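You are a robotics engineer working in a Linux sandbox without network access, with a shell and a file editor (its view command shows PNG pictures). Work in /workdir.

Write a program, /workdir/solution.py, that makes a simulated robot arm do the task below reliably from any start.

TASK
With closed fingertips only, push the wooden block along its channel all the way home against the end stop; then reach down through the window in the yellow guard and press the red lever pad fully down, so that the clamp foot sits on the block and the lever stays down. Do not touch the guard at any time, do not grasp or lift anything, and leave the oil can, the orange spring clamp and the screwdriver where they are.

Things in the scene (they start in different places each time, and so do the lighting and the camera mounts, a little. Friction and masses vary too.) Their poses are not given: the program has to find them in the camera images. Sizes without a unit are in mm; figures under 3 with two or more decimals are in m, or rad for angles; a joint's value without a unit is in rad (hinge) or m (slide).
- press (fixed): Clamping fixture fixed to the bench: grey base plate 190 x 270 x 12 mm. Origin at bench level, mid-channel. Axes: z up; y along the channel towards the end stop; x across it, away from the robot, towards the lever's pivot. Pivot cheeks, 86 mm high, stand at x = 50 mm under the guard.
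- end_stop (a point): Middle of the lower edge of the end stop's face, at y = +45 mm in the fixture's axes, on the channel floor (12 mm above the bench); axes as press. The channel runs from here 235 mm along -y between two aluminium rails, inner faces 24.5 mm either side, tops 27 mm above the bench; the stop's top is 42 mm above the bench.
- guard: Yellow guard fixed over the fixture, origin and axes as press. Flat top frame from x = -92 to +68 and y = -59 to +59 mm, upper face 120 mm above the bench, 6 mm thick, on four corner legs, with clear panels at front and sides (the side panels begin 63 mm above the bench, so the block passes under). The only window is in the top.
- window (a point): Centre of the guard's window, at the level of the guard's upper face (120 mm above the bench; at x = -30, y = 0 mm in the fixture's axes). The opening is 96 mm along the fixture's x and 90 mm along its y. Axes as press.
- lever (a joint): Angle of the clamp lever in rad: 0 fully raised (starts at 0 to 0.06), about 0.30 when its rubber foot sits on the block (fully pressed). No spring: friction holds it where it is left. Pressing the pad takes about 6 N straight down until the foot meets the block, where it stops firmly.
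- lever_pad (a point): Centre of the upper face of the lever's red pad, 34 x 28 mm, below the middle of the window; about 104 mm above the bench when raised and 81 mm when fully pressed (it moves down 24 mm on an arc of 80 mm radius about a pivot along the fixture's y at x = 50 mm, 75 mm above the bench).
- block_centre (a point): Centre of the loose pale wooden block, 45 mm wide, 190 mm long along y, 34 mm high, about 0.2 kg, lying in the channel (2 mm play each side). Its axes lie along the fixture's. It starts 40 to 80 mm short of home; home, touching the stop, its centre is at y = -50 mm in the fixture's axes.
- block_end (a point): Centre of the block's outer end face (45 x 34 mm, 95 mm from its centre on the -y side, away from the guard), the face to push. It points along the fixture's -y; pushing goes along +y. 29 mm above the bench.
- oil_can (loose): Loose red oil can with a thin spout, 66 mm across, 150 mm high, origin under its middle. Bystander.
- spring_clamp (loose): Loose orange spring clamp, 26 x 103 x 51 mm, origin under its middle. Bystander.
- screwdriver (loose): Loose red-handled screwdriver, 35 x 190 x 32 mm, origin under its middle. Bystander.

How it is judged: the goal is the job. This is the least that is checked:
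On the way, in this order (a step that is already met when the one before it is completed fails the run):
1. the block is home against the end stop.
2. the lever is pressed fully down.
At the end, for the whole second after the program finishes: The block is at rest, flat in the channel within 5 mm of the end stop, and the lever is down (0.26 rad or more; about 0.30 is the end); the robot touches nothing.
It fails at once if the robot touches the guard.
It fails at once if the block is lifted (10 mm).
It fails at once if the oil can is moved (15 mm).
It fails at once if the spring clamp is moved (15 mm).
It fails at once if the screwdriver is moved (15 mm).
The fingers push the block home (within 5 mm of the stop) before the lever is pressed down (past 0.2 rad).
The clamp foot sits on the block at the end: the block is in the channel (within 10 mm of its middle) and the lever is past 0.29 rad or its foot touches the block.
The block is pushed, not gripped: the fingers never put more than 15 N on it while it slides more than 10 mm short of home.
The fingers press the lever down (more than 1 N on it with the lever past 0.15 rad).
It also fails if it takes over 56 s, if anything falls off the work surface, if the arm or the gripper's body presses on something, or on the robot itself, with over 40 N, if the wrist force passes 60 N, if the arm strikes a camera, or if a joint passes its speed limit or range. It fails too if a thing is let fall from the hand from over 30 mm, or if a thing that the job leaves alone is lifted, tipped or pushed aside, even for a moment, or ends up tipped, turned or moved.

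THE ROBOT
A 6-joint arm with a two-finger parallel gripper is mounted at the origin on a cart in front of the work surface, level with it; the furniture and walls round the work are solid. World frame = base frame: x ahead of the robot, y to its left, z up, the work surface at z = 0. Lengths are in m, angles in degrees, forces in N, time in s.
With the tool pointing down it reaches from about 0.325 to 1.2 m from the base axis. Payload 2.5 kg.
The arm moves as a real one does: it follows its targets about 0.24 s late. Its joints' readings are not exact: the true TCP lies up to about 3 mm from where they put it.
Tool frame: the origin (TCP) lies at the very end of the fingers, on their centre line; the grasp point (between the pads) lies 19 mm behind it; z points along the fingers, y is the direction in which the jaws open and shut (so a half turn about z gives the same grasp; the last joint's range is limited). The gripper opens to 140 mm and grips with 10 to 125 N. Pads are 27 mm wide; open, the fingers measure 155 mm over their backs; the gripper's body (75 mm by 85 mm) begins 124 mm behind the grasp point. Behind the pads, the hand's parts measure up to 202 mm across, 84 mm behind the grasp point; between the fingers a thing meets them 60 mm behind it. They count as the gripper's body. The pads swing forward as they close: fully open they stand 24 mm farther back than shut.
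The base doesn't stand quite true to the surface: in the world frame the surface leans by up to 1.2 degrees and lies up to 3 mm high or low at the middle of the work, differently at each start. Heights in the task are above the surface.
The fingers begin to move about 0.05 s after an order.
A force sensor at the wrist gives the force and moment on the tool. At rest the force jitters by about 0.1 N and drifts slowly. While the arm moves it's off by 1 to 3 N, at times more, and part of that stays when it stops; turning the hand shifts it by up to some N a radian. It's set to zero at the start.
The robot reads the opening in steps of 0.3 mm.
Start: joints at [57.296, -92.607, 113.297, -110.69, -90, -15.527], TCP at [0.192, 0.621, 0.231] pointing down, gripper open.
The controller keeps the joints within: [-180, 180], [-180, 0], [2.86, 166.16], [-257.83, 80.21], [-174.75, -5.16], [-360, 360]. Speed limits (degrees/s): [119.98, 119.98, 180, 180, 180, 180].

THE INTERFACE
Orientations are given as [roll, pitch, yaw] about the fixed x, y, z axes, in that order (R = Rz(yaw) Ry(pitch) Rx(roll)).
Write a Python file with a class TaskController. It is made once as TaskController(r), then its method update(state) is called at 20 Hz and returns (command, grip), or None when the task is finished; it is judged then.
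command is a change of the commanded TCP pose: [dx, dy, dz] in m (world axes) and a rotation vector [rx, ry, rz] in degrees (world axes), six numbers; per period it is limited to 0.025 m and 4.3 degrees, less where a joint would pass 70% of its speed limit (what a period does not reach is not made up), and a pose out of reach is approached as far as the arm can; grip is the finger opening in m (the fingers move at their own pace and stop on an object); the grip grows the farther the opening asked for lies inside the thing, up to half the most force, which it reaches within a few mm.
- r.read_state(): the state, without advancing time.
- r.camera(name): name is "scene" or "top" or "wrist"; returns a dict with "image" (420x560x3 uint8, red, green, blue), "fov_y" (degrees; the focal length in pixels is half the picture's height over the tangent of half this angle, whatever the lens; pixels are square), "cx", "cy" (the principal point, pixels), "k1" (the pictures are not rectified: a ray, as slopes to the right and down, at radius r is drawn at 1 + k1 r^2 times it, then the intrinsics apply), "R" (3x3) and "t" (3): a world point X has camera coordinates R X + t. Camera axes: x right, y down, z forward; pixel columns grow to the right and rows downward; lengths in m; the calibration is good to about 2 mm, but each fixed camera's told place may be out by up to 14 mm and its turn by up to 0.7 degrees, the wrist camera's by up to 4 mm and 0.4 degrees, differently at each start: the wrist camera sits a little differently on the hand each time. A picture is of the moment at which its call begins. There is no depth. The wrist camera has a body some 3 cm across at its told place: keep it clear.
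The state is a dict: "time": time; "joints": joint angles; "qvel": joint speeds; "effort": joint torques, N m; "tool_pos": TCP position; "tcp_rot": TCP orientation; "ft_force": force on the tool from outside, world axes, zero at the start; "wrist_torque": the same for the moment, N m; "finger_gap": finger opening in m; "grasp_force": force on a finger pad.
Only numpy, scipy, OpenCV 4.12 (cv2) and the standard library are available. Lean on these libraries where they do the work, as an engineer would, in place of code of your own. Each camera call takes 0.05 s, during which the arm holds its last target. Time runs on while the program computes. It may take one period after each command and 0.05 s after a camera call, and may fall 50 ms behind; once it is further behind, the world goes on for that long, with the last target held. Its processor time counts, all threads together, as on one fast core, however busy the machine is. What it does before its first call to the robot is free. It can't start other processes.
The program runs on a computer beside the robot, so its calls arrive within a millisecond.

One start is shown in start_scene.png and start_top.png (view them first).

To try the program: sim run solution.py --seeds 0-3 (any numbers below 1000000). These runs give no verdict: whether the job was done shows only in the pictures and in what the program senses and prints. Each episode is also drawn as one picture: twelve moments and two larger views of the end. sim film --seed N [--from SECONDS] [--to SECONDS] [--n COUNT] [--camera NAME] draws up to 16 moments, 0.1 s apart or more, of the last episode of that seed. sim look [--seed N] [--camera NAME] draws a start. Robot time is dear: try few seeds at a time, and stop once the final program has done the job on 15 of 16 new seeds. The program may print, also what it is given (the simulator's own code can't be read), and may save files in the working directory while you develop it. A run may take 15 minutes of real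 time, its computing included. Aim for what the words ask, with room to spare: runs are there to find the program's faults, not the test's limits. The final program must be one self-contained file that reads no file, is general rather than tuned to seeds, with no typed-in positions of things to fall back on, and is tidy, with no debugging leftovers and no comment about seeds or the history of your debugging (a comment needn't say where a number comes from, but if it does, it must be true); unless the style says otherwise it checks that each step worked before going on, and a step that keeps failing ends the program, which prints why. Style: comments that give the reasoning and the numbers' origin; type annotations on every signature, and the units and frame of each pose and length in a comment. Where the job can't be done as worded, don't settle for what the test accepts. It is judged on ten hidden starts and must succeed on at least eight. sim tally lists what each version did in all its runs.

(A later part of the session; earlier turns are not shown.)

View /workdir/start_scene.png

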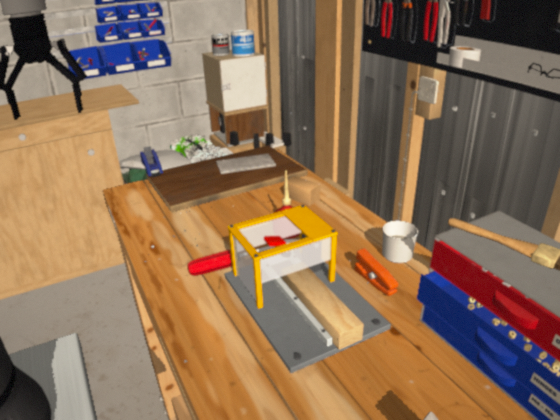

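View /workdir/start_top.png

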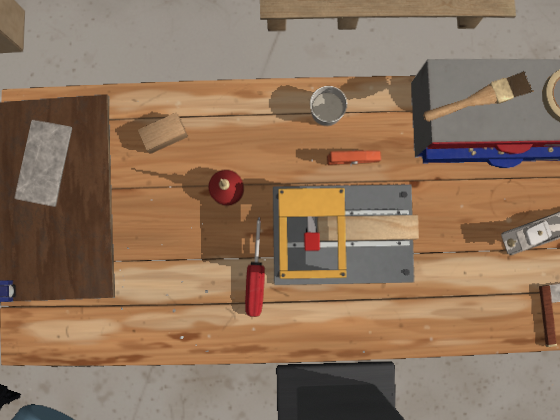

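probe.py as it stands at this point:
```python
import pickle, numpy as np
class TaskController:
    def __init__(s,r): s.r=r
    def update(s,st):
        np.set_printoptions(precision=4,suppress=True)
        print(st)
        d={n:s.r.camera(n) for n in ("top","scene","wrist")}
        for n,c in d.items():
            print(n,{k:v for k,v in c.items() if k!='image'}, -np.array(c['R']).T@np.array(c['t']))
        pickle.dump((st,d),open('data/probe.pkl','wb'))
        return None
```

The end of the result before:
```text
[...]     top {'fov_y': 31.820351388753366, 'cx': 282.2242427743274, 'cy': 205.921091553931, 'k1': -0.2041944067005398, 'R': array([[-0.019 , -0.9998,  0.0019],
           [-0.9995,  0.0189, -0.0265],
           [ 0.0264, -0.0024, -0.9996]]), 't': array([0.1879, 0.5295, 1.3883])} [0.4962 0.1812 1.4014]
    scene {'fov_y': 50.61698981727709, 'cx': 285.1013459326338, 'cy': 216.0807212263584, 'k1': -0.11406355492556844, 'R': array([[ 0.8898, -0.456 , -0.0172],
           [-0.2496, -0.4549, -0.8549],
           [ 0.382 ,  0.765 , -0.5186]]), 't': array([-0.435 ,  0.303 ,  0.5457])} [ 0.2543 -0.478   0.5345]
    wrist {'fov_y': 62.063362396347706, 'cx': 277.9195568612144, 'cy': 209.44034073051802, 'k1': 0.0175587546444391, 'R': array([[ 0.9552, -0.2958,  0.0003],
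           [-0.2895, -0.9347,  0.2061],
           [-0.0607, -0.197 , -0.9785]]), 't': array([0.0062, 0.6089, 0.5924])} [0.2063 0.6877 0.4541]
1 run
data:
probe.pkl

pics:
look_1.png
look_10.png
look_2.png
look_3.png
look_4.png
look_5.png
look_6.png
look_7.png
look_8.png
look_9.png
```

```bash
cd /workdir; cat > base.py <<'E'
import cv2, numpy as np
from scipy.spatial.transform import Rotation
def project(cam, pts):
    p = pts @ np.asarray(cam["R"]).T + cam["t"]
    s = p[..., :2] / p[..., 2:]
    s = s * (1 + cam["k1"] * (s**2).sum(-1, keepdims=True))
    f = cam["image"].shape[0] / 2 / np.tan(np.radians(cam["fov_y"]) / 2)
    return s * f + [cam["cx"], cam["cy"]]
def yellow(im):
    r,g,b = cv2.split(im.astype(np.float32))
    return (np.minimum(r,g)-b)/(np.maximum(r,g)+10)
def red(im):
    r,g,b = cv2.split(im.astype(np.float32))
    return (r-np.maximum(g,b))/(r+10)
def inside(x,y,b): return (x>b[0])&(x<b[1])&(y>b[2])&(y<b[3])
def coarse(cam):
    c=.003
    xs=np.arange(.2,1.0,c); ys=np.arange(-.45,.65,c)
    X,Y=np.meshgrid(xs,ys)
    uv=project(cam,np.dstack([X,Y,np.full_like(X,.12)])).astype(np.float32)
    plan=cv2.remap(cam["image"],uv,None,cv2.INTER_LINEAR)
    yl=yellow(plan); rd=red(plan)
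    n=42; g=np.arange(-n,n+1)*c; U,V=np.meshgrid(g,g)
    best=(-9,)
    for yaw in np.radians(np.arange(-45,46,3)):
        x=U*np.cos(yaw)+V*np.sin(yaw); y=-U*np.sin(yaw)+V*np.cos(yaw)
        fr=inside(x,y,(-.092,.068,-.059,.059))&~inside(x,y,(-.078,.018,-.045,.045))
        pad=inside(x,y,(-.042,-.008,-.014,.014))
        s=cv2.matchTemplate(yl,cv2.GaussianBlur(fr.astype(np.float32),(0,0),.8),cv2.TM_CCOEFF_NORMED)
        _,m,_,(i,j)=cv2.minMaxLoc(s)
        if m>best[0]: best=(m,xs[i+n],ys[j+n],yaw,s)
    m,x,y,yaw,s=best
    s=s.copy(); _,_,_,l=cv2.minMaxLoc(s); cv2.circle(s,l,25,-1,-1)
    return m,x,y,yaw,s.max()
E
python3 -c "
from base import *
import pickle,time
st,d=pickle.load(open('data/probe.pkl','rb'))
c=d['top']
for f in [f'pics/look_{i}.png' for i in range(1,9)]+['start_top.png']:
    c['image']=cv2.imread(f)[...,::-1].copy(); t=time.time(); print(np.round(coarse(c),3),time.time()-t)
"
cat base.py > probe.py; cat >> probe.py <<'E'
import pickle,os
class TaskController:
    def __init__(s,r): s.r=r; s.g=None
    def update(s,st):
        s.st=st
        if s.g is None:
            s.p=np.array(st['tool_pos']); s.R=Rotation.from_euler('xyz',st['tcp_rot'],degrees=True); s.grip=.14; s.g=s.run()
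        c=next(s.g,None)
        return None if c is None else (c,s.grip)
    def move(s,p,R,T):
        n=int(T*20); dp=p-s.p; dr=(R*s.R.inv()).as_rotvec(degrees=True)
        u=np.linspace(0,1,n+1); u=u*u*(3-2*u)
        for k in np.diff(u): yield np.r_[dp*k,dr*k]
        s.p=p;s.R=R
        for k in range(14): yield np.zeros(6)
        print(s.st['time'],(s.st['tool_pos']-p).round(4),s.st['ft_force'].round(2),s.st['joints'].round(0))
    def run(s):
        top=s.r.camera('top'); m,x,y,yaw,m2=coarse(top); print(m,x,y,yaw,m2)
        F=Rotation.from_euler('z',yaw); o=np.array([x,y,0]); R=Rotation.from_euler('xyz',[np.pi,0,yaw+np.pi/2])
        out=[]
        for q,T,g in (((-.02,-.03,.24),3,.14),((-.02,-.12,.22),1,.14),((0,-.2,.2),1,0),((-.03,-.07,.2),1,0)):
            s.grip=g
            yield from s.move(o+F.apply(q),R,T)
            out.append(s.r.camera('wrist'))
        k=len(os.listdir('data'))
        pickle.dump((top,(x,y,yaw),out,s.r.camera('scene')),open(f'data/v{k}.pkl','wb'))
E
sim run probe.py --seeds 2,6; ls data pics
```

```text
[0.756 0.494 0.249 0.157 0.304] 0.06349992752075195
[ 0.63   0.467  0.147 -0.262  0.286] 0.06394672393798828
[0.656 0.452 0.135 0.    0.322] 0.060730695724487305
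[ 0.709  0.491  0.186 -0.262  0.296] 0.06090235710144043
[ 0.686  0.5    0.222 -0.157  0.318] 0.06220436096191406
[ 0.723  0.488  0.165 -0.157  0.341] 0.058061838150024414
[ 0.774  0.5    0.255 -0.157  0.312] 0.057158470153808594
[0.711 0.458 0.252 0.105 0.302] 0.05806708335876465
[0.662 0.494 0.126 0.    0.378] 0.055341243743896484
seed 2: ran (10.4 s)
  peaks (forces smoothed over 0.04 s; joint_speed as a share of its limit): {'wrist_N': 0.82, 'joint_speed': 0.29}
  printed:
    0.6773161888122559 0.49100000000000027 0.14400000000000052 -0.2617993877991494 0.28600568
    3.75 [0.     0.0001 0.0001] [ 0.16 -0.26  0.55] [  -7. -111.  127. -105.  -90.  -82.]
    5.5 [ 0.      0.0001 -0.    ] [-0.26 -0.16  0.08] [ -19. -115.  131. -106.  -90.  -94.]
    7.25 [0.     0.0001 0.    ] [-0.27 -0.06 -0.09] [ -30. -115.  133. -108.  -90. -105.]
    9.0 [ 0.0001 -0.0001  0.0001] [ 0.31 -0.36 -0.13] [ -12. -113.  132. -109.  -90.  -87.]
seed 6: ran (10.4 s)
  peaks (forces smoothed over 0.04 s; joint_speed as a share of its limit): {'wrist_N': 0.79, 'joint_speed': 0.3}
  printed:
    0.7608411908149719 0.5030000000000003 0.14400000000000052 -0.10471975511965978 0.3369918
    3.75 [-0.0001  0.     -0.    ] [-0.19 -0.23 -0.25] [  -7. -110.  126. -106.  -90.  -91.]
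    5.5 [-0.      0.0001 -0.    ] [-0.67  0.33  0.17] [ -18. -112.  129. -107.  -90. -102.]
    7.25 [-0.0001  0.0001 -0.0001] [-0.68  0.32  0.02] [ -28. -109.  130. -110.  -90. -112.]
    9.0 [-0.     -0.0001  0.    ] [-0.52  0.47  0.18] [ -12. -111.  131. -110.  -90.  -96.]
seed 2 drawn, picture: /workdir/pics/film_3_2.png
seed 6 drawn, picture: /workdir/pics/film_3_6.png
2 run
data:
probe.pkl
v1.pkl
v2.pkl

pics:
film_3_2.png
film_3_6.png
look_1.png
look_10.png
look_2.png
look_3.png
look_4.png
look_5.png
look_6.png
look_7.png
look_8.png
look_9.png
```

```bash
cd /workdir; python3 -c "
import cv2,numpy as np,pickle
rows=[]
for k in (1,2):
    top,c,out,sc=pickle.load(open(f'data/v{k}.pkl','rb'))
    rows.append(np.vstack([o['image'][...,::-1] for o in out]))
cv2.imwrite('m.png',np.hstack(rows))"
```

View /workdir/m.png

View /workdir/pics/film_3_2.png

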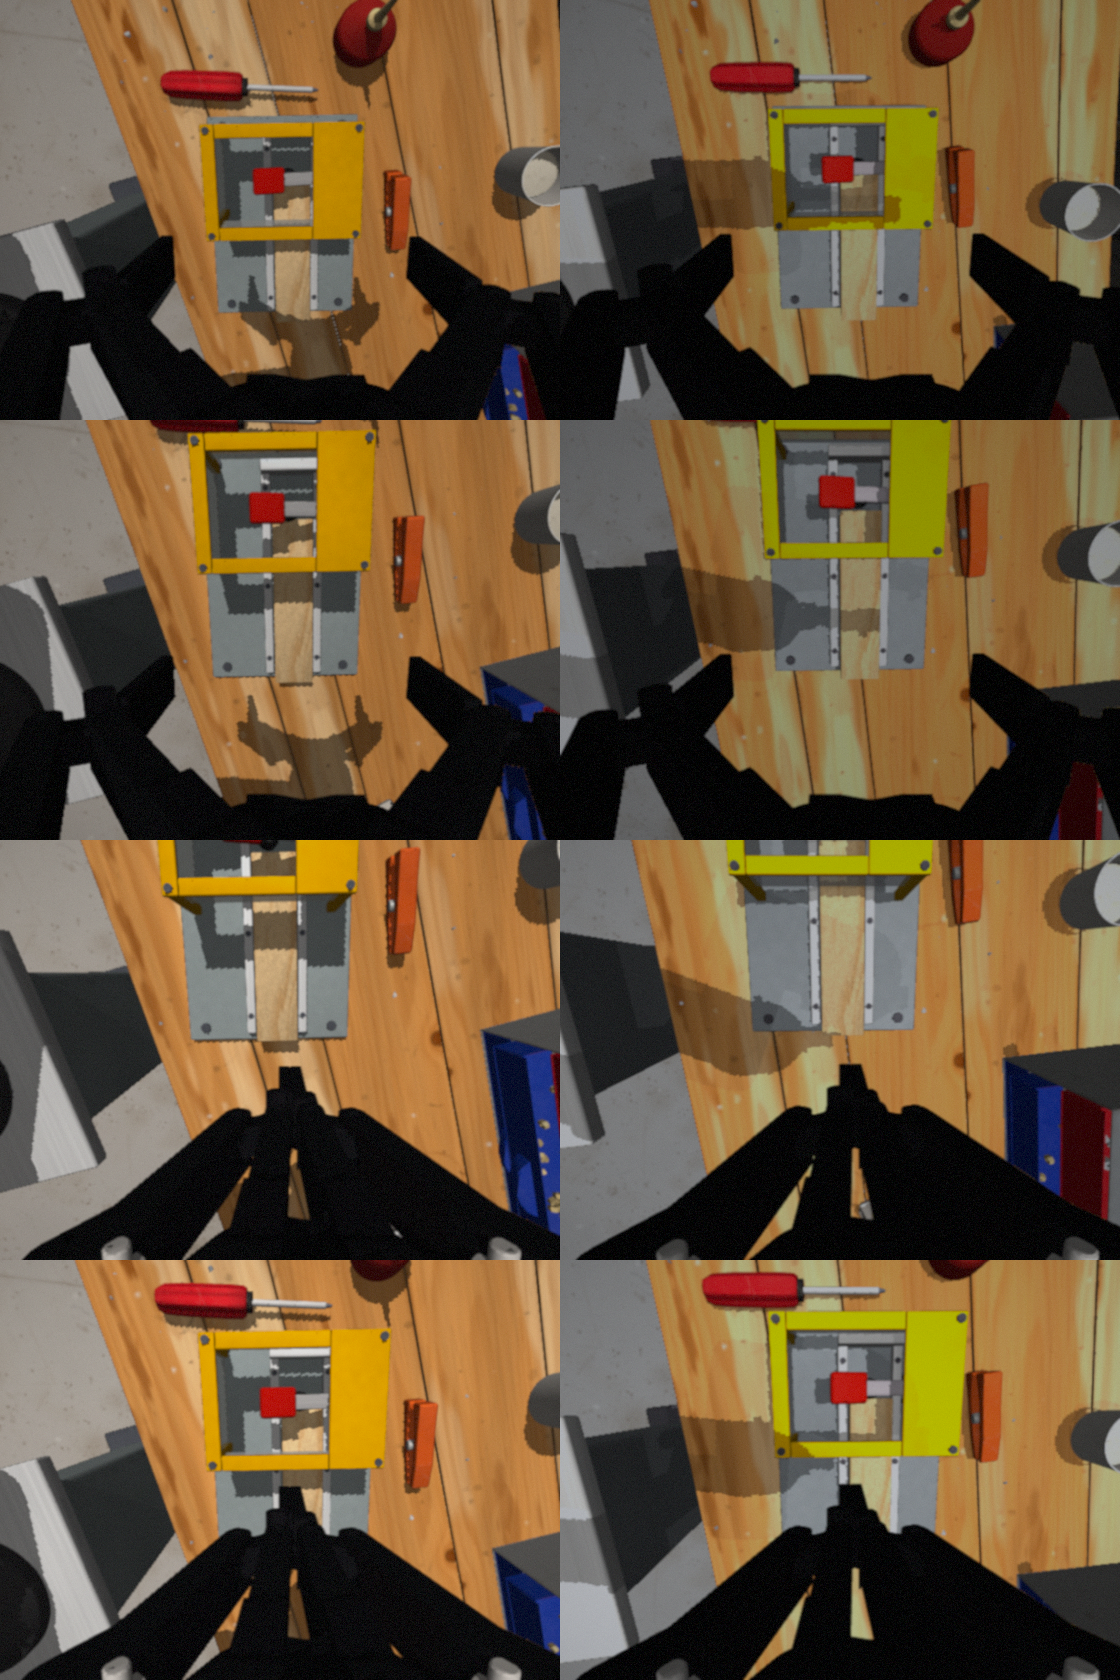

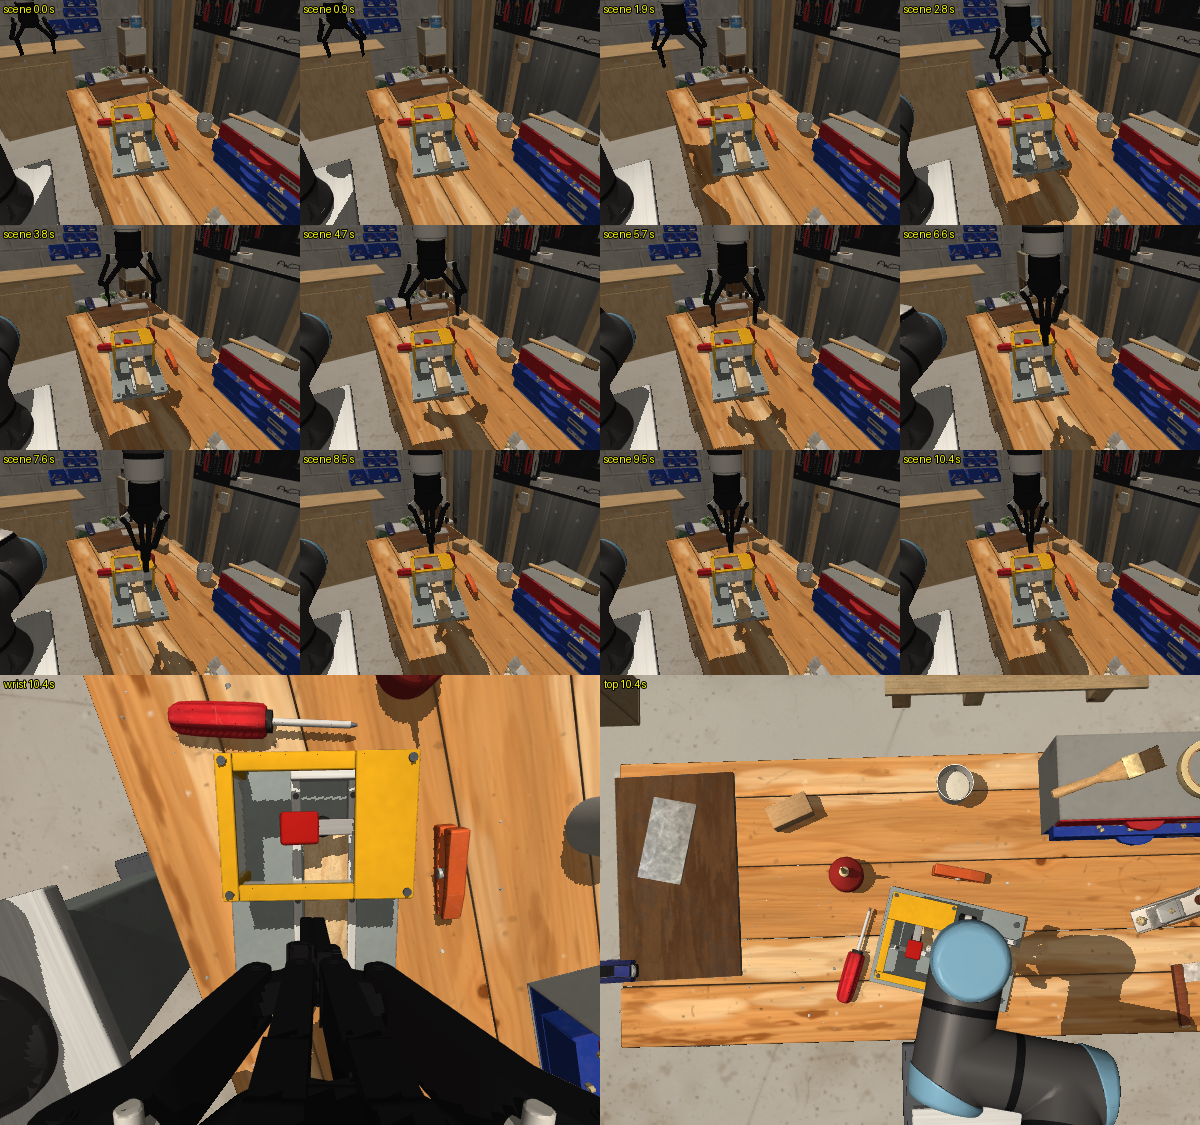

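```bash
cd /workdir; cat > solution.py <<'E'
"""Push the block home along its channel, then press the clamp lever down.

Plan: the top camera finds the guard roughly; two wrist pictures of the guard's frame give the
fixture's pose; both contacts are made by feel along the fixture's axes; each is then checked
in a wrist picture.

Units are m, rad, N and s unless a name says otherwise. "World" is the robot's base frame.
"Fixture" has its origin at bench level mid-channel, y towards the end stop, x towards the
lever's pivot and z up. Dimensions of the fixture and the hand are from the task description.
"""
from __future__ import annotations

from dataclasses import dataclass
from typing import Any, Callable, Generator

import cv2
import numpy as np
from scipy.ndimage import gaussian_filter1d, map_coordinates
from scipy.optimize import least_squares
from scipy.spatial.transform import Rotation

Array = np.ndarray
Camera = dict[str, Any]  # what r.camera() returns
Box = tuple[float, float, float, float]  # x min, x max, y min, y max; m, fixture axes
Steps = Generator[Array, None, Any]  # yields one TCP command per control period

# ---- The fixture (m, fixture frame) ----
GUARD: Box = (-0.092, 0.068, -0.059, 0.059)
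WINDOW: Box = (-0.078, 0.018, -0.045, 0.045)  # 96 x 90 mm about x = -30 mm
GUARD_TOP = 0.120
GUARD_UNDERSIDE = 0.114
BLOCK_TOP = 0.046  # 34 mm block on the 12 mm channel floor
END_HOME = -0.145  # y of the block's outer end at home: centre at -50 mm, 95 mm half length
END_FARTHEST = END_HOME - 0.080  # the block starts at most 80 mm short
PIVOT = np.array([0.050, 0.0, 0.075])
PAD_ARM = np.array([-0.080, 0.0, 0.006])  # pivot to the pad's centre when pressed (81 mm high)
PAD_HALF = (0.017, 0.014)  # along the lever, across it
LEVER_DOWN = 0.30  # rad

# ---- The hand ----
TIP_HALF = 0.0135  # m; half the pads' width, which lies along the channel
OPEN, SHUT = 0.140, 0.0  # finger gap, m

# ---- TCP waypoints (m, fixture frame) ----
# 200 mm clears the tallest thing nearby, the oil can, by 50 mm.
TRAVEL_Z = 0.200
# The wrist camera rides about 70 mm to the +y side of the TCP. From these two places it sees the
# whole guard above the fingers, from two directions; the first leaves room for the rough pose's error.
SURVEY = (np.array([-0.020, -0.030, 0.240]), np.array([-0.020, -0.085, TRAVEL_Z]))
# The tips ride 3 mm above the rails and still cover the upper 16 mm of the block's end. Should
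# they be lower, they are only about 15 mm across and fit between the rails (49 mm).
PUSH_Z = 0.030
PUSH_START_Y = END_FARTHEST - TIP_HALF - 0.015  # 15 mm behind the farthest the block can start
PUSH_HOME_Y = END_HOME - TIP_HALF
BLOCK_VIEW = np.array([0.0, -0.185, 0.130])  # the block's end shows just ahead of the tips
PAD_VIEW = np.array([-0.028, -0.085, TRAVEL_Z])

# ---- Motion and feel ----
PERIOD = 0.05  # s
TRAVEL_SPEED = 0.25  # m/s at the peak, half of what a period's command may ask
TURN_SPEED = np.radians(45.0)  # rad/s at the peak, likewise
SLIDE_SPEED = 0.020  # m/s while sliding the block
PRESS_SPEED = 0.010  # m/s while swinging the lever
CREEP_SPEED = 0.003  # m/s near a hard stop: the 0.24 s lag then overshoots by under 1 mm
# m; bound on where a stop is felt against where it was seen: 4 mm camera mount, 2 mm
# calibration and 3 mm joint readings, which seldom all add up.
POSE_ERROR = 0.008
BLOCK_SEATED = 8.0  # N; above sliding (about 2 N) plus sensor error (3 N), well below 15 N
LEVER_SEATED = 15.0  # N; well above the lever's 6 N plus sensor error
SIDE_LIMIT = 10.0  # N across the stroke: the tips have met something they should not
BUMP_LIMIT = 12.0  # N on a move that should be free
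HOME_TOLERANCE = 0.004  # m, as seen
LEVER_TOLERANCE = 0.05  # rad, as seen
ATTEMPTS = 2


class StepFailed(Exception):
    """A step did not work; the message says why."""


@dataclass
class Pose:
    """The fixture's frame in the world: origin in m, and orientation."""

    origin: Array
    rot: Rotation

    def to_world(self, points: Array) -> Array:
        """Fixture points to world points (m)."""
        return self.rot.apply(points) + self.origin

    def to_fixture(self, points: Array) -> Array:
        """World points to fixture points (m)."""
        return self.rot.inv().apply(points - self.origin)

    def hand(self) -> Rotation:
        """World orientation of the hand: pointing down, jaws across the channel, camera at +y."""
        return self.rot * Rotation.from_euler("xyz", [180.0, 0.0, 90.0], degrees=True)


def pad_points(angle: float, offsets: Array) -> Array:
    """Fixture points (m) at `offsets` (m, pad's axes) from the pad's centre, at a lever angle."""
    return PIVOT + Rotation.from_euler("y", LEVER_DOWN - angle).apply(PAD_ARM + offsets)


# ------------------------------------------------------------------------------------ vision


def project(cam: Camera, points: Array) -> Array:
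    """Pixels (column, row) of world points (m), lens distortion included."""
    local = points @ np.asarray(cam["R"]).T + cam["t"]
    slope = local[..., :2] / local[..., 2:]
    slope = slope * (1.0 + cam["k1"] * (slope**2).sum(-1, keepdims=True))
    focal = cam["image"].shape[0] / 2 / np.tan(np.radians(cam["fov_y"]) / 2)
    return slope * focal + [cam["cx"], cam["cy"]]


def sample(picture: Array, pixels: Array) -> Array:
    """Values of a one-channel picture at fractional pixels (column, row)."""
    return map_coordinates(picture, [pixels[..., 1], pixels[..., 0]], order=1, mode="nearest")


# The colour measures are ratios, so shadows and the light's strength drop out. The 10 in each
# denominator keeps the noise of near-black pixels from looking like colour.
def yellowness(image: Array) -> Array:
    """High on the guard, lower on wood, near zero on grey and red."""
    r, g, b = cv2.split(image.astype(np.float32))
    return (np.minimum(r, g) - b) / (np.maximum(r, g) + 10.0)


def redness(image: Array) -> Array:
    """High on the lever's pad, low on wood and grey."""
    r, g, b = cv2.split(image.astype(np.float32))
    return (r - np.maximum(g, b)) / (r + 10.0)


def warmth(image: Array) -> Array:
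    """Higher on the wooden block than on the grey channel floor."""
    r, _, b = cv2.split(image.astype(np.float32))
    return (r - b) / (r + 10.0)


def inside(x: Array, y: Array, box: Box) -> Array:
    """Which of the points (m, the box's axes) lie in the box."""
    return (x > box[0]) & (x < box[1]) & (y > box[2]) & (y < box[3])


def outline(box: Box, count: int) -> tuple[Array, Array]:
    """Points (m, z = 0) along a box's sides, short of its corners, and their outward normals."""
    x0, x1, y0, y1 = box
    corners = np.array([[x0, y0, 0.0], [x1, y0, 0.0], [x1, y1, 0.0], [x0, y1, 0.0]])
    along = np.linspace(0.15, 0.85, count)[:, None]
    points = [a + along * (b - a) for a, b in zip(corners, np.roll(corners, -1, axis=0))]
    normals = np.array([[0.0, -1.0, 0.0], [1.0, 0.0, 0.0], [0.0, 1.0, 0.0], [-1.0, 0.0, 0.0]])
    return np.vstack(points), np.repeat(normals, count, axis=0)


def find_edges(
    cam: Camera, colour: Array, points: Array, normals: Array, reach: float
) -> tuple[Array, Array, Array]:
    """Look for the steepest fall of `colour` within `reach` (m) of each point, along its normal.

    Points (m) and normals are in the world frame. Returns the edges' pixels, the unit search
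    directions in the picture, and which of the edges are distinct enough to use.
    """
    step = 0.00025  # m; about a quarter of a wrist pixel
    shifts = np.arange(-reach, reach + step / 2, step)
    pixels = project(cam, points[:, None] + shifts[None, :, None] * normals[:, None])
    fall = -gaussian_filter1d(sample(colour, pixels), 4.0, axis=1, order=1, mode="nearest") / step
    rows, best = np.arange(len(points)), fall.argmax(axis=1)
    found = pixels[rows, best]
    direction = pixels[:, -1] - pixels[:, 0]
    direction /= np.linalg.norm(direction, axis=1, keepdims=True)
    in_picture = ((found > 2) & (found < np.array(colour.shape[::-1]) - 3)).all(axis=1)
    distinct = fall[rows, best] > 30.0  # per m: a step of about 0.1 in the colour measure
    return found, direction, in_picture & distinct & (best > 0) & (best < len(shifts) - 1)


def find_guard(cam: Camera, size: float, cell: float, centre: Array, yaws: Array) -> Pose:
    """Rough, level pose of the fixture, by matching the frame's shape in a plan view.

    The plan is a square of side `size` (m) about `centre` (m, world x and y) at the height of
    the guard's top, with `cell` (m) to the pixel. `yaws` (rad, world) are the turns to try.
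    """
    grid = np.arange(-size / 2, size / 2, cell)
    x, y = np.meshgrid(centre[0] + grid, centre[1] + grid)
    pixels = project(cam, np.dstack([x, y, np.full_like(x, GUARD_TOP)]))
    plan = sample(yellowness(cam["image"]), pixels)
    half = round(0.125 / cell)  # holds the frame at any turn, with some background round it
    u, v = np.meshgrid(*[np.arange(-half, half + 1) * cell] * 2)
    matches = []
    for yaw in yaws:
        fx, fy = u * np.cos(yaw) + v * np.sin(yaw), v * np.cos(yaw) - u * np.sin(yaw)
        frame = (inside(fx, fy, GUARD) & ~inside(fx, fy, WINDOW)).astype(np.float32)
        scores = cv2.matchTemplate(plan, cv2.GaussianBlur(frame, (3, 3), 0), cv2.TM_CCOEFF_NORMED)
        _, score, _, (col, row) = cv2.minMaxLoc(scores)
        matches.append((score, yaw, row + half, col + half))
    score, yaw, row, col = max(matches)
    if score < 0.45:  # in trial pictures the guard scored over 0.6 and clutter under 0.4
        raise StepFailed(f"no guard in the picture (best match {score:.2f})")
    return Pose(np.array([x[row, col], y[row, col], 0.0]), Rotation.from_euler("z", yaw))


def frame_outline(cam: Camera, pose: Pose) -> tuple[Array, Array]:
    """The yellow frame's silhouette: points (m) and normals out of the yellow, fixture frame."""
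    outer, outwards = outline(GUARD, 24)
    inner, window_outwards = outline(WINDOW, 16)
    points, normals = np.vstack([outer, inner]), np.vstack([outwards, -window_outwards])
    eye = pose.to_fixture(-np.asarray(cam["R"]).T @ cam["t"])
    # Where the frame's side faces the camera, the yellow ends at that side's lower edge.
    side_shows = ((eye - points) * normals).sum(axis=1) > 0
    points[:, 2] = np.where(side_shows, GUARD_UNDERSIDE, GUARD_TOP)
    return points, normals


def fit_guard(cams: list[Camera], pose: Pose) -> Pose:
    """Refine the fixture's pose until the frame's outline lies on its edges in all pictures."""
    colours = [yellowness(cam["image"]) for cam in cams]

    def unpack(p: Array) -> Pose:
        """Origin (m, world), then roll, pitch and yaw (rad)."""
        return Pose(p[:3], Rotation.from_euler("xyz", p[3:]))

    def misfit(p: Array, edges: list[tuple[Camera, Array, Array, Array]]) -> Array:
        """Pixels between outline and edges, then a pull to level: the bench leans under 1.2 deg."""
        trial = unpack(p)
        gaps = [((project(cam, trial.to_world(points)) - found) * direction).sum(axis=1)
                for cam, points, found, direction in edges]
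        return np.concatenate(gaps + [np.degrees(p[3:5])])

    p = np.r_[pose.origin, pose.rot.as_euler("xyz")]
    for reach in (0.010, 0.005, 0.003):  # m; the search narrows as the fit closes in
        pose, edges, wanted = unpack(p), [], 0
        for cam, colour in zip(cams, colours):
            points, normals = frame_outline(cam, pose)
            found, direction, good = find_edges(
                cam, colour, pose.to_world(points), pose.rot.apply(normals), reach)
            edges.append((cam, points[good], found[good], direction[good]))
            wanted += len(points)
        fit = least_squares(misfit, p, args=(edges,), loss="soft_l1", f_scale=0.5, x_scale=0.01)
        p = fit.x
    share = (np.abs(fit.fun[:-2]) < 1.5).sum() / wanted
    if share < 0.6:
        raise StepFailed(f"only {share:.0%} of the guard's outline fits the wrist pictures")
    return unpack(p)


def see_block_gap(cam: Camera, pose: Pose) -> float:
    """How far (m) the block is short of home, from where its wood gives way to the grey floor.

    The camera stands on the guard's side of the block's end, so that border is the top edge.
    """
    points = np.array([[x, END_HOME, BLOCK_TOP] for x in np.linspace(-0.015, 0.015, 13)])
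    normals = np.tile([0.0, -1.0, 0.0], (len(points), 1))
    found, direction, good = find_edges(
        cam, warmth(cam["image"]), pose.to_world(points), pose.rot.apply(normals), 0.020)
    if good.mean() < 0.5:
        raise StepFailed("the block's end is not to be seen within 20 mm of home")

    def misfit(gap: Array) -> Array:
        """Pixels between the edge found and the block's end if it is `gap` (m) short."""
        pixels = project(cam, pose.to_world(points + gap * normals))
        return ((pixels - found) * direction).sum(axis=1)[good]

    return float(least_squares(misfit, [0.0], loss="soft_l1", x_scale=0.001).x[0])


def see_lever(cam: Camera, pose: Pose) -> float:
    """The lever's angle (rad): the one that best lays the pad's outline on the red patch."""
    rim, normals = outline((-PAD_HALF[0], PAD_HALF[0], -PAD_HALF[1], PAD_HALF[1]), 10)
    colour = redness(cam["image"])

    def contrast(angle: float) -> float:
        """Mean fall in redness from 1 mm inside the outline to 1 mm outside it."""
        within, beyond = (
            sample(colour, project(cam, pose.to_world(pad_points(angle, rim + shift * normals))))
            for shift in (-0.001, 0.001))
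        return float((within - beyond).mean())

    best, angle = max((contrast(a), a) for a in np.arange(-0.05, 0.40, 0.005))
    if best < 0.1:
        raise StepFailed("the lever's pad is not to be seen")
    return float(angle)


# ------------------------------------------------------------------------------------ control


class TaskController:
    """Runs the job as a generator that yields one command per period."""

    def __init__(self, r: Any) -> None:
        self.robot = r
        self.state: dict[str, Any] = r.read_state()
        # The commanded TCP pose (m, world), kept here because commands are changes of it.
        self.target = np.array(self.state["tool_pos"], dtype=float)
        self.target_rot = Rotation.from_euler("xyz", self.state["tcp_rot"], degrees=True)
        self.grip = OPEN
        self.steps = self.job()

    def update(self, state: dict[str, Any]) -> tuple[Array, float] | None:
        """One period: the next command and finger gap, or None when done or given up."""
        self.state = state
        try:
            return next(self.steps), self.grip
        except StopIteration:
            print("Done: the block is home and the lever is down.")
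        except StepFailed as failure:
            print(f"Stopped at {state['time']:.1f} s: {failure}")
        return None

    # ---- motion ----

    def tcp(self) -> Array:
        """Measured TCP position (m, world)."""
        return np.asarray(self.state["tool_pos"])

    def force(self) -> Array:
        """Measured force on the tool (N, world)."""
        return np.asarray(self.state["ft_force"])

    def command(self, position: Array, rot: Rotation) -> Array:
        """The command that takes the target to a world pose (m) within one period's reach."""
        turn = (rot * self.target_rot.inv()).as_rotvec(degrees=True)
        change = np.r_[position - self.target, turn]
        self.target, self.target_rot = position, rot
        return change

    def hold(self, seconds: float) -> Generator[Array, None, Array]:
        """Keep still; returns the mean force meanwhile (N, world)."""
        forces = []
        for _ in range(round(seconds / PERIOD)):
            yield np.zeros(6)
            forces.append(self.force())
        return np.mean(forces, axis=0)

    def move(self, goal: Array, rot: Rotation, speed: float = TRAVEL_SPEED,
             guarded: bool = True) -> Steps:
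        """Move the TCP straight to a world pose (m) at a peak speed (m/s); check that it arrives.

        A guarded move gives up, backing off a little, when it meets something.
        """
        start, start_rot, zero = self.target, self.target_rot, self.force()
        turn = (rot * start_rot.inv()).as_rotvec()
        # The smooth-step profile peaks at 1.5 times its mean speed; 0.4 s keeps short moves gentle.
        seconds = max(1.5 * np.linalg.norm(goal - start) / speed,
                      1.5 * np.linalg.norm(turn) / TURN_SPEED, 0.4)
        count = int(np.ceil(seconds / PERIOD))
        for k in range(1, count + 31):  # up to 1.5 s more for the arm to catch up
            u = min(k / count, 1.0)
            share = u * u * (3 - 2 * u)
            yield self.command(start + share * (goal - start),
                               Rotation.from_rotvec(share * turn) * start_rot)
            if guarded and np.linalg.norm(self.force() - zero) > BUMP_LIMIT:
                back = (start - goal) / np.linalg.norm(start - goal)
                yield from self.move(self.tcp() + 0.010 * back, self.target_rot, guarded=False)
                raise StepFailed("the hand met something on a move that should be free")
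            if k >= count and np.linalg.norm(self.tcp() - goal) < 0.0005:
                return
        raise StepFailed(f"the arm stopped {np.linalg.norm(self.tcp() - goal):.4f} m off its goal")

    def go(self, pose: Pose, point: Array, speed: float = TRAVEL_SPEED,
           guarded: bool = True) -> Steps:
        """Move the TCP straight to a fixture point (m), with the hand square to the fixture."""
        yield from self.move(pose.to_world(point), pose.hand(), speed, guarded)

    def look(self, pose: Pose, point: Array) -> Generator[Array, None, Camera]:
        """A wrist picture, taken at rest with the TCP at a fixture point (m)."""
        yield from self.go(pose, point)
        yield from self.hold(0.15)
        return self.robot.camera("wrist")

    def stroke(self, pose: Pose, path: Callable[[float], Array], axis: Array, speed: float,
               seated: float) -> Generator[Array, None, float | None]:
        """Advance the tips along a path until a stop pushes back with `seated` (N).

        `path(s)` is the fixture point (m) at s (m) along the unit `axis` past the place where
        the stop is expected. Returns the s at which the stop was felt, or None if none was.
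        """
        zero = yield from self.hold(0.3)  # the sensor's offset changes with every move
        s = float((pose.to_fixture(self.target) - path(0.0)) @ axis)
        while s < POSE_ERROR + 0.002:  # 2 mm more for the lag and the arm's give
            load = pose.rot.inv().apply(zero - self.force())  # what the tips exert, fixture axes
            push = float(load @ axis)
            if np.linalg.norm(load - push * axis) > SIDE_LIMIT:
                return None
            if push > seated:
                return float((pose.to_fixture(self.tcp()) - path(0.0)) @ axis)
            # Slow down over the 8 mm before the earliest place where the stop can be.
            s += PERIOD * np.interp(s, [-POSE_ERROR - 0.008, -POSE_ERROR], [speed, CREEP_SPEED])
            yield self.command(pose.to_world(path(s)), self.target_rot)
        return None

    # ---- the job ----

    def locate(self) -> Generator[Array, None, Pose]:
        """Find the fixture, roughly from above and then closely with the wrist camera."""
        top = self.robot.camera("top")
        eye = -np.asarray(top["R"]).T @ top["t"]
        # A 1 m plan holds the top camera's whole view. The fixture's x points away from the robot.
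        rough = find_guard(top, 1.0, 0.003, eye[:2], np.radians(np.arange(-45, 46, 3)))
        first = yield from self.look(rough, SURVEY[0])
        # The top camera may be out by 30 mm, too far for the edge search, so match again first.
        yaws = rough.rot.as_euler("xyz")[2] + np.radians(np.arange(-6, 7, 1.5))
        pose = fit_guard([first], find_guard(first, 0.36, 0.002, rough.origin[:2], yaws))
        second = yield from self.look(pose, SURVEY[1])
        return fit_guard([first, second], pose)

    def push_block(self, pose: Pose) -> Steps:
        """Push the block to the stop; it must be felt there and then seen there."""
        def path(s: float) -> Array:
            """Fixture point (m) on the channel's centre line, s (m) past the tips' place at home."""
            return np.array([0.0, PUSH_HOME_Y + s, PUSH_Z])

        start = np.array([0.0, PUSH_START_Y, PUSH_Z])
        self.grip = SHUT
        for _ in range(ATTEMPTS):
            yield from self.go(pose, np.array([0.0, PUSH_START_Y, BLOCK_VIEW[2]]))
            if self.state["finger_gap"] > 0.003:
                yield from self.hold(1.0)
            if self.state["finger_gap"] > 0.003:
                raise StepFailed("the fingers did not shut")
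            yield from self.go(pose, start, speed=0.12)
            felt = yield from self.stroke(pose, path, np.array([0.0, 1.0, 0.0]),
                                          SLIDE_SPEED, BLOCK_SEATED)
            # Back straight off first, so that the rising tips cannot drag the block's end up.
            clear = pose.to_fixture(self.tcp()) - [0.0, 0.015, 0.0]
            yield from self.go(pose, clear, guarded=False)
            view = np.array([BLOCK_VIEW[0], min(BLOCK_VIEW[1], clear[1]), BLOCK_VIEW[2]])
            cam = yield from self.look(pose, view)
            if felt is None or abs(felt) > POSE_ERROR:
                reason = "no firm stop was felt where the end stop should be"
                continue
            gap = see_block_gap(cam, pose)
            print(f"Block: stop felt {felt * 1e3:+.1f} mm from where expected, "
                  f"seen {gap * 1e3:+.1f} mm short of home.")
            if abs(gap) < HOME_TOLERANCE:
                return
            reason = f"it is seen {gap * 1e3:.1f} mm short"
        raise StepFailed(f"the block is not home: {reason}")

    def press_lever(self, pose: Pose) -> Steps:
        """Press the pad to its stop; it must be felt there and then seen to have stayed."""
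        arc = np.array([pad_points(a, np.zeros(3)) for a in np.linspace(LEVER_DOWN, 0.0, 7)])

        def path(s: float) -> Array:
            """Fixture point (m) s (m) below the pressed pad, on its arc so the tips do not rub."""
            z = arc[0, 2] - s
            return np.array([np.interp(z, arc[:, 2], arc[:, 0]), 0.0, z])

        above = np.array([arc[-1, 0], 0.0, TRAVEL_Z])
        start = arc[-1] + [0.0, 0.0, 0.015]  # clear of the raised pad's high edge (5 mm) and errors
        yield from self.go(pose, np.r_[pose.to_fixture(self.target)[:2], TRAVEL_Z])
        for _ in range(ATTEMPTS):
            yield from self.go(pose, above)
            yield from self.go(pose, start, speed=0.12)
            felt = yield from self.stroke(pose, path, np.array([0.0, 0.0, -1.0]),
                                          PRESS_SPEED, LEVER_SEATED)
            # Straight up and out of the window before any move sideways.
            yield from self.go(pose, np.r_[pose.to_fixture(self.target)[:2], TRAVEL_Z],
                               guarded=False)
            cam = yield from self.look(pose, PAD_VIEW)
            if felt is None or abs(felt) > POSE_ERROR:
                reason = "no firm stop was felt where the foot should meet the block"
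                continue
            angle = see_lever(cam, fit_guard([cam], pose))
            print(f"Lever: stop felt {felt * 1e3:+.1f} mm from where expected, "
                  f"seen at {angle:.2f} rad.")
            if angle > LEVER_DOWN - LEVER_TOLERANCE:
                return
            reason = f"it is seen at {angle:.2f} rad"
        raise StepFailed(f"the lever is not down: {reason}")

    def job(self) -> Steps:
        """The whole task, in order."""
        pose = yield from self.locate()
        yield from self.push_block(pose)
        yield from self.press_lever(pose)
E
cat > off.py <<'E'
from solution import *
import pickle,time
np.set_printoptions(precision=2,suppress=True)
def sh(n,p): print(n,p.origin*1e3,p.rot.as_euler('xyz',degrees=True), 'push pt',p.to_world(np.array([0,-.16,.03]))*1e3)
ims=[]
for k in (1,2):
    top,c,out,sc=pickle.load(open(f'data/v{k}.pkl','rb'))
    eye=-top['R'].T@top['t']; t=time.time()
    r=find_guard(top,1.,.003,eye[:2],np.radians(np.arange(-45,46,3))); sh('top',r)
    r=find_guard(out[0],.36,.002,r.origin[:2],r.rot.as_euler('xyz')[2]+np.radians(np.arange(-6,7,1.5))); sh('wr',r)
    for s in ([0],[1],[3],[0,1],[0,3]):
        p=fit_guard([out[i] for i in s],r); sh(s,p)
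    print(time.time()-t,[see_lever(out[i],p) for i in (0,1,3)])
    row=[]
    for i in (3,2):
        im=cv2.resize(out[i]['image'][...,::-1],None,fx=3,fy=3,interpolation=cv2.INTER_CUBIC)
        pts=[frame_outline(out[i],p)[0],pad_points(see_lever(out[3],p),outline((-.017,.017,-.014,.014),6)[0])]
        pts+=[np.array([[x,y,z] for y in np.arange(-.19,-.06,.01)]) for x,z in((-.0245,.027),(.0245,.027))]
        for q in project(out[i],p.to_world(np.vstack(pts))): cv2.circle(im,tuple(np.round(q*3+1).astype(int).tolist()),1,(255,0,0),-1)
        row.append(im[:750,450:1300])
    ims.append(np.hstack(row))
cv2.imwrite('m.png',np.vstack(ims))
E
python3 off.py
```

View /workdir/m.png

```text
top [492.2  143.37   0.  ] [  0.   0. -15.] push pt [450.79 -11.18  30.  ]
wr [480.2  139.37   0.  ] [  0.    0.  -13.5] push pt [442.85 -16.21  30.  ]
[0] [475.23 139.21  -4.6 ] [ -0.19   2.55 -14.15] push pt [437.45 -16.17  25.91]
[1] [474.88 143.34  -3.92] [  1.39   3.03 -13.92] push pt [437.56 -12.95  22.15]
[3] [474.98 140.53  -3.91] [  0.18   2.81 -14.05] push pt [437.53 -15.12  25.56]
[0, 1] [473.51 142.72  -3.29] [  1.09   3.76 -14.03] push pt [436.3  -13.46  23.61]
[0, 3] [474.57 140.58  -3.98] [  0.27   3.05 -14.11] push pt [437.04 -15.11  25.23]
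0.1885082721710205 [0.07999999999999995, 0.07499999999999994, 0.07499999999999994]
top [503.43 142.73   0.  ] [ 0.  0. -6.] push pt [486.7  -16.39  30.  ]
wr [503.43 148.73   0.  ] [ 0.  0. -6.] push pt [486.7  -10.39  30.  ]
[0] [498.09 150.64   3.5 ] [ 0.73  3.36 -5.57] push pt [484.15  -9.13  31.41]
[1] [493.91 152.82   5.48] [ 1.23  5.36 -5.18] push pt [481.87  -7.35  31.93]
[3] [498.83 149.54   3.99] [-0.06  2.83 -5.46] push pt [485.08  -9.85  34.12]
[0, 1] [493.72 152.54   5.58] [ 1.24  5.6  -5.4 ] push pt [481.19  -7.6   31.98]
[0, 3] [498.29 150.78   4.  ] [ 0.66  3.22 -5.45] push pt [484.63  -8.98  32.1 ]
0.18749618530273438 [0.08499999999999992, 0.08999999999999993, 0.08499999999999992]
```

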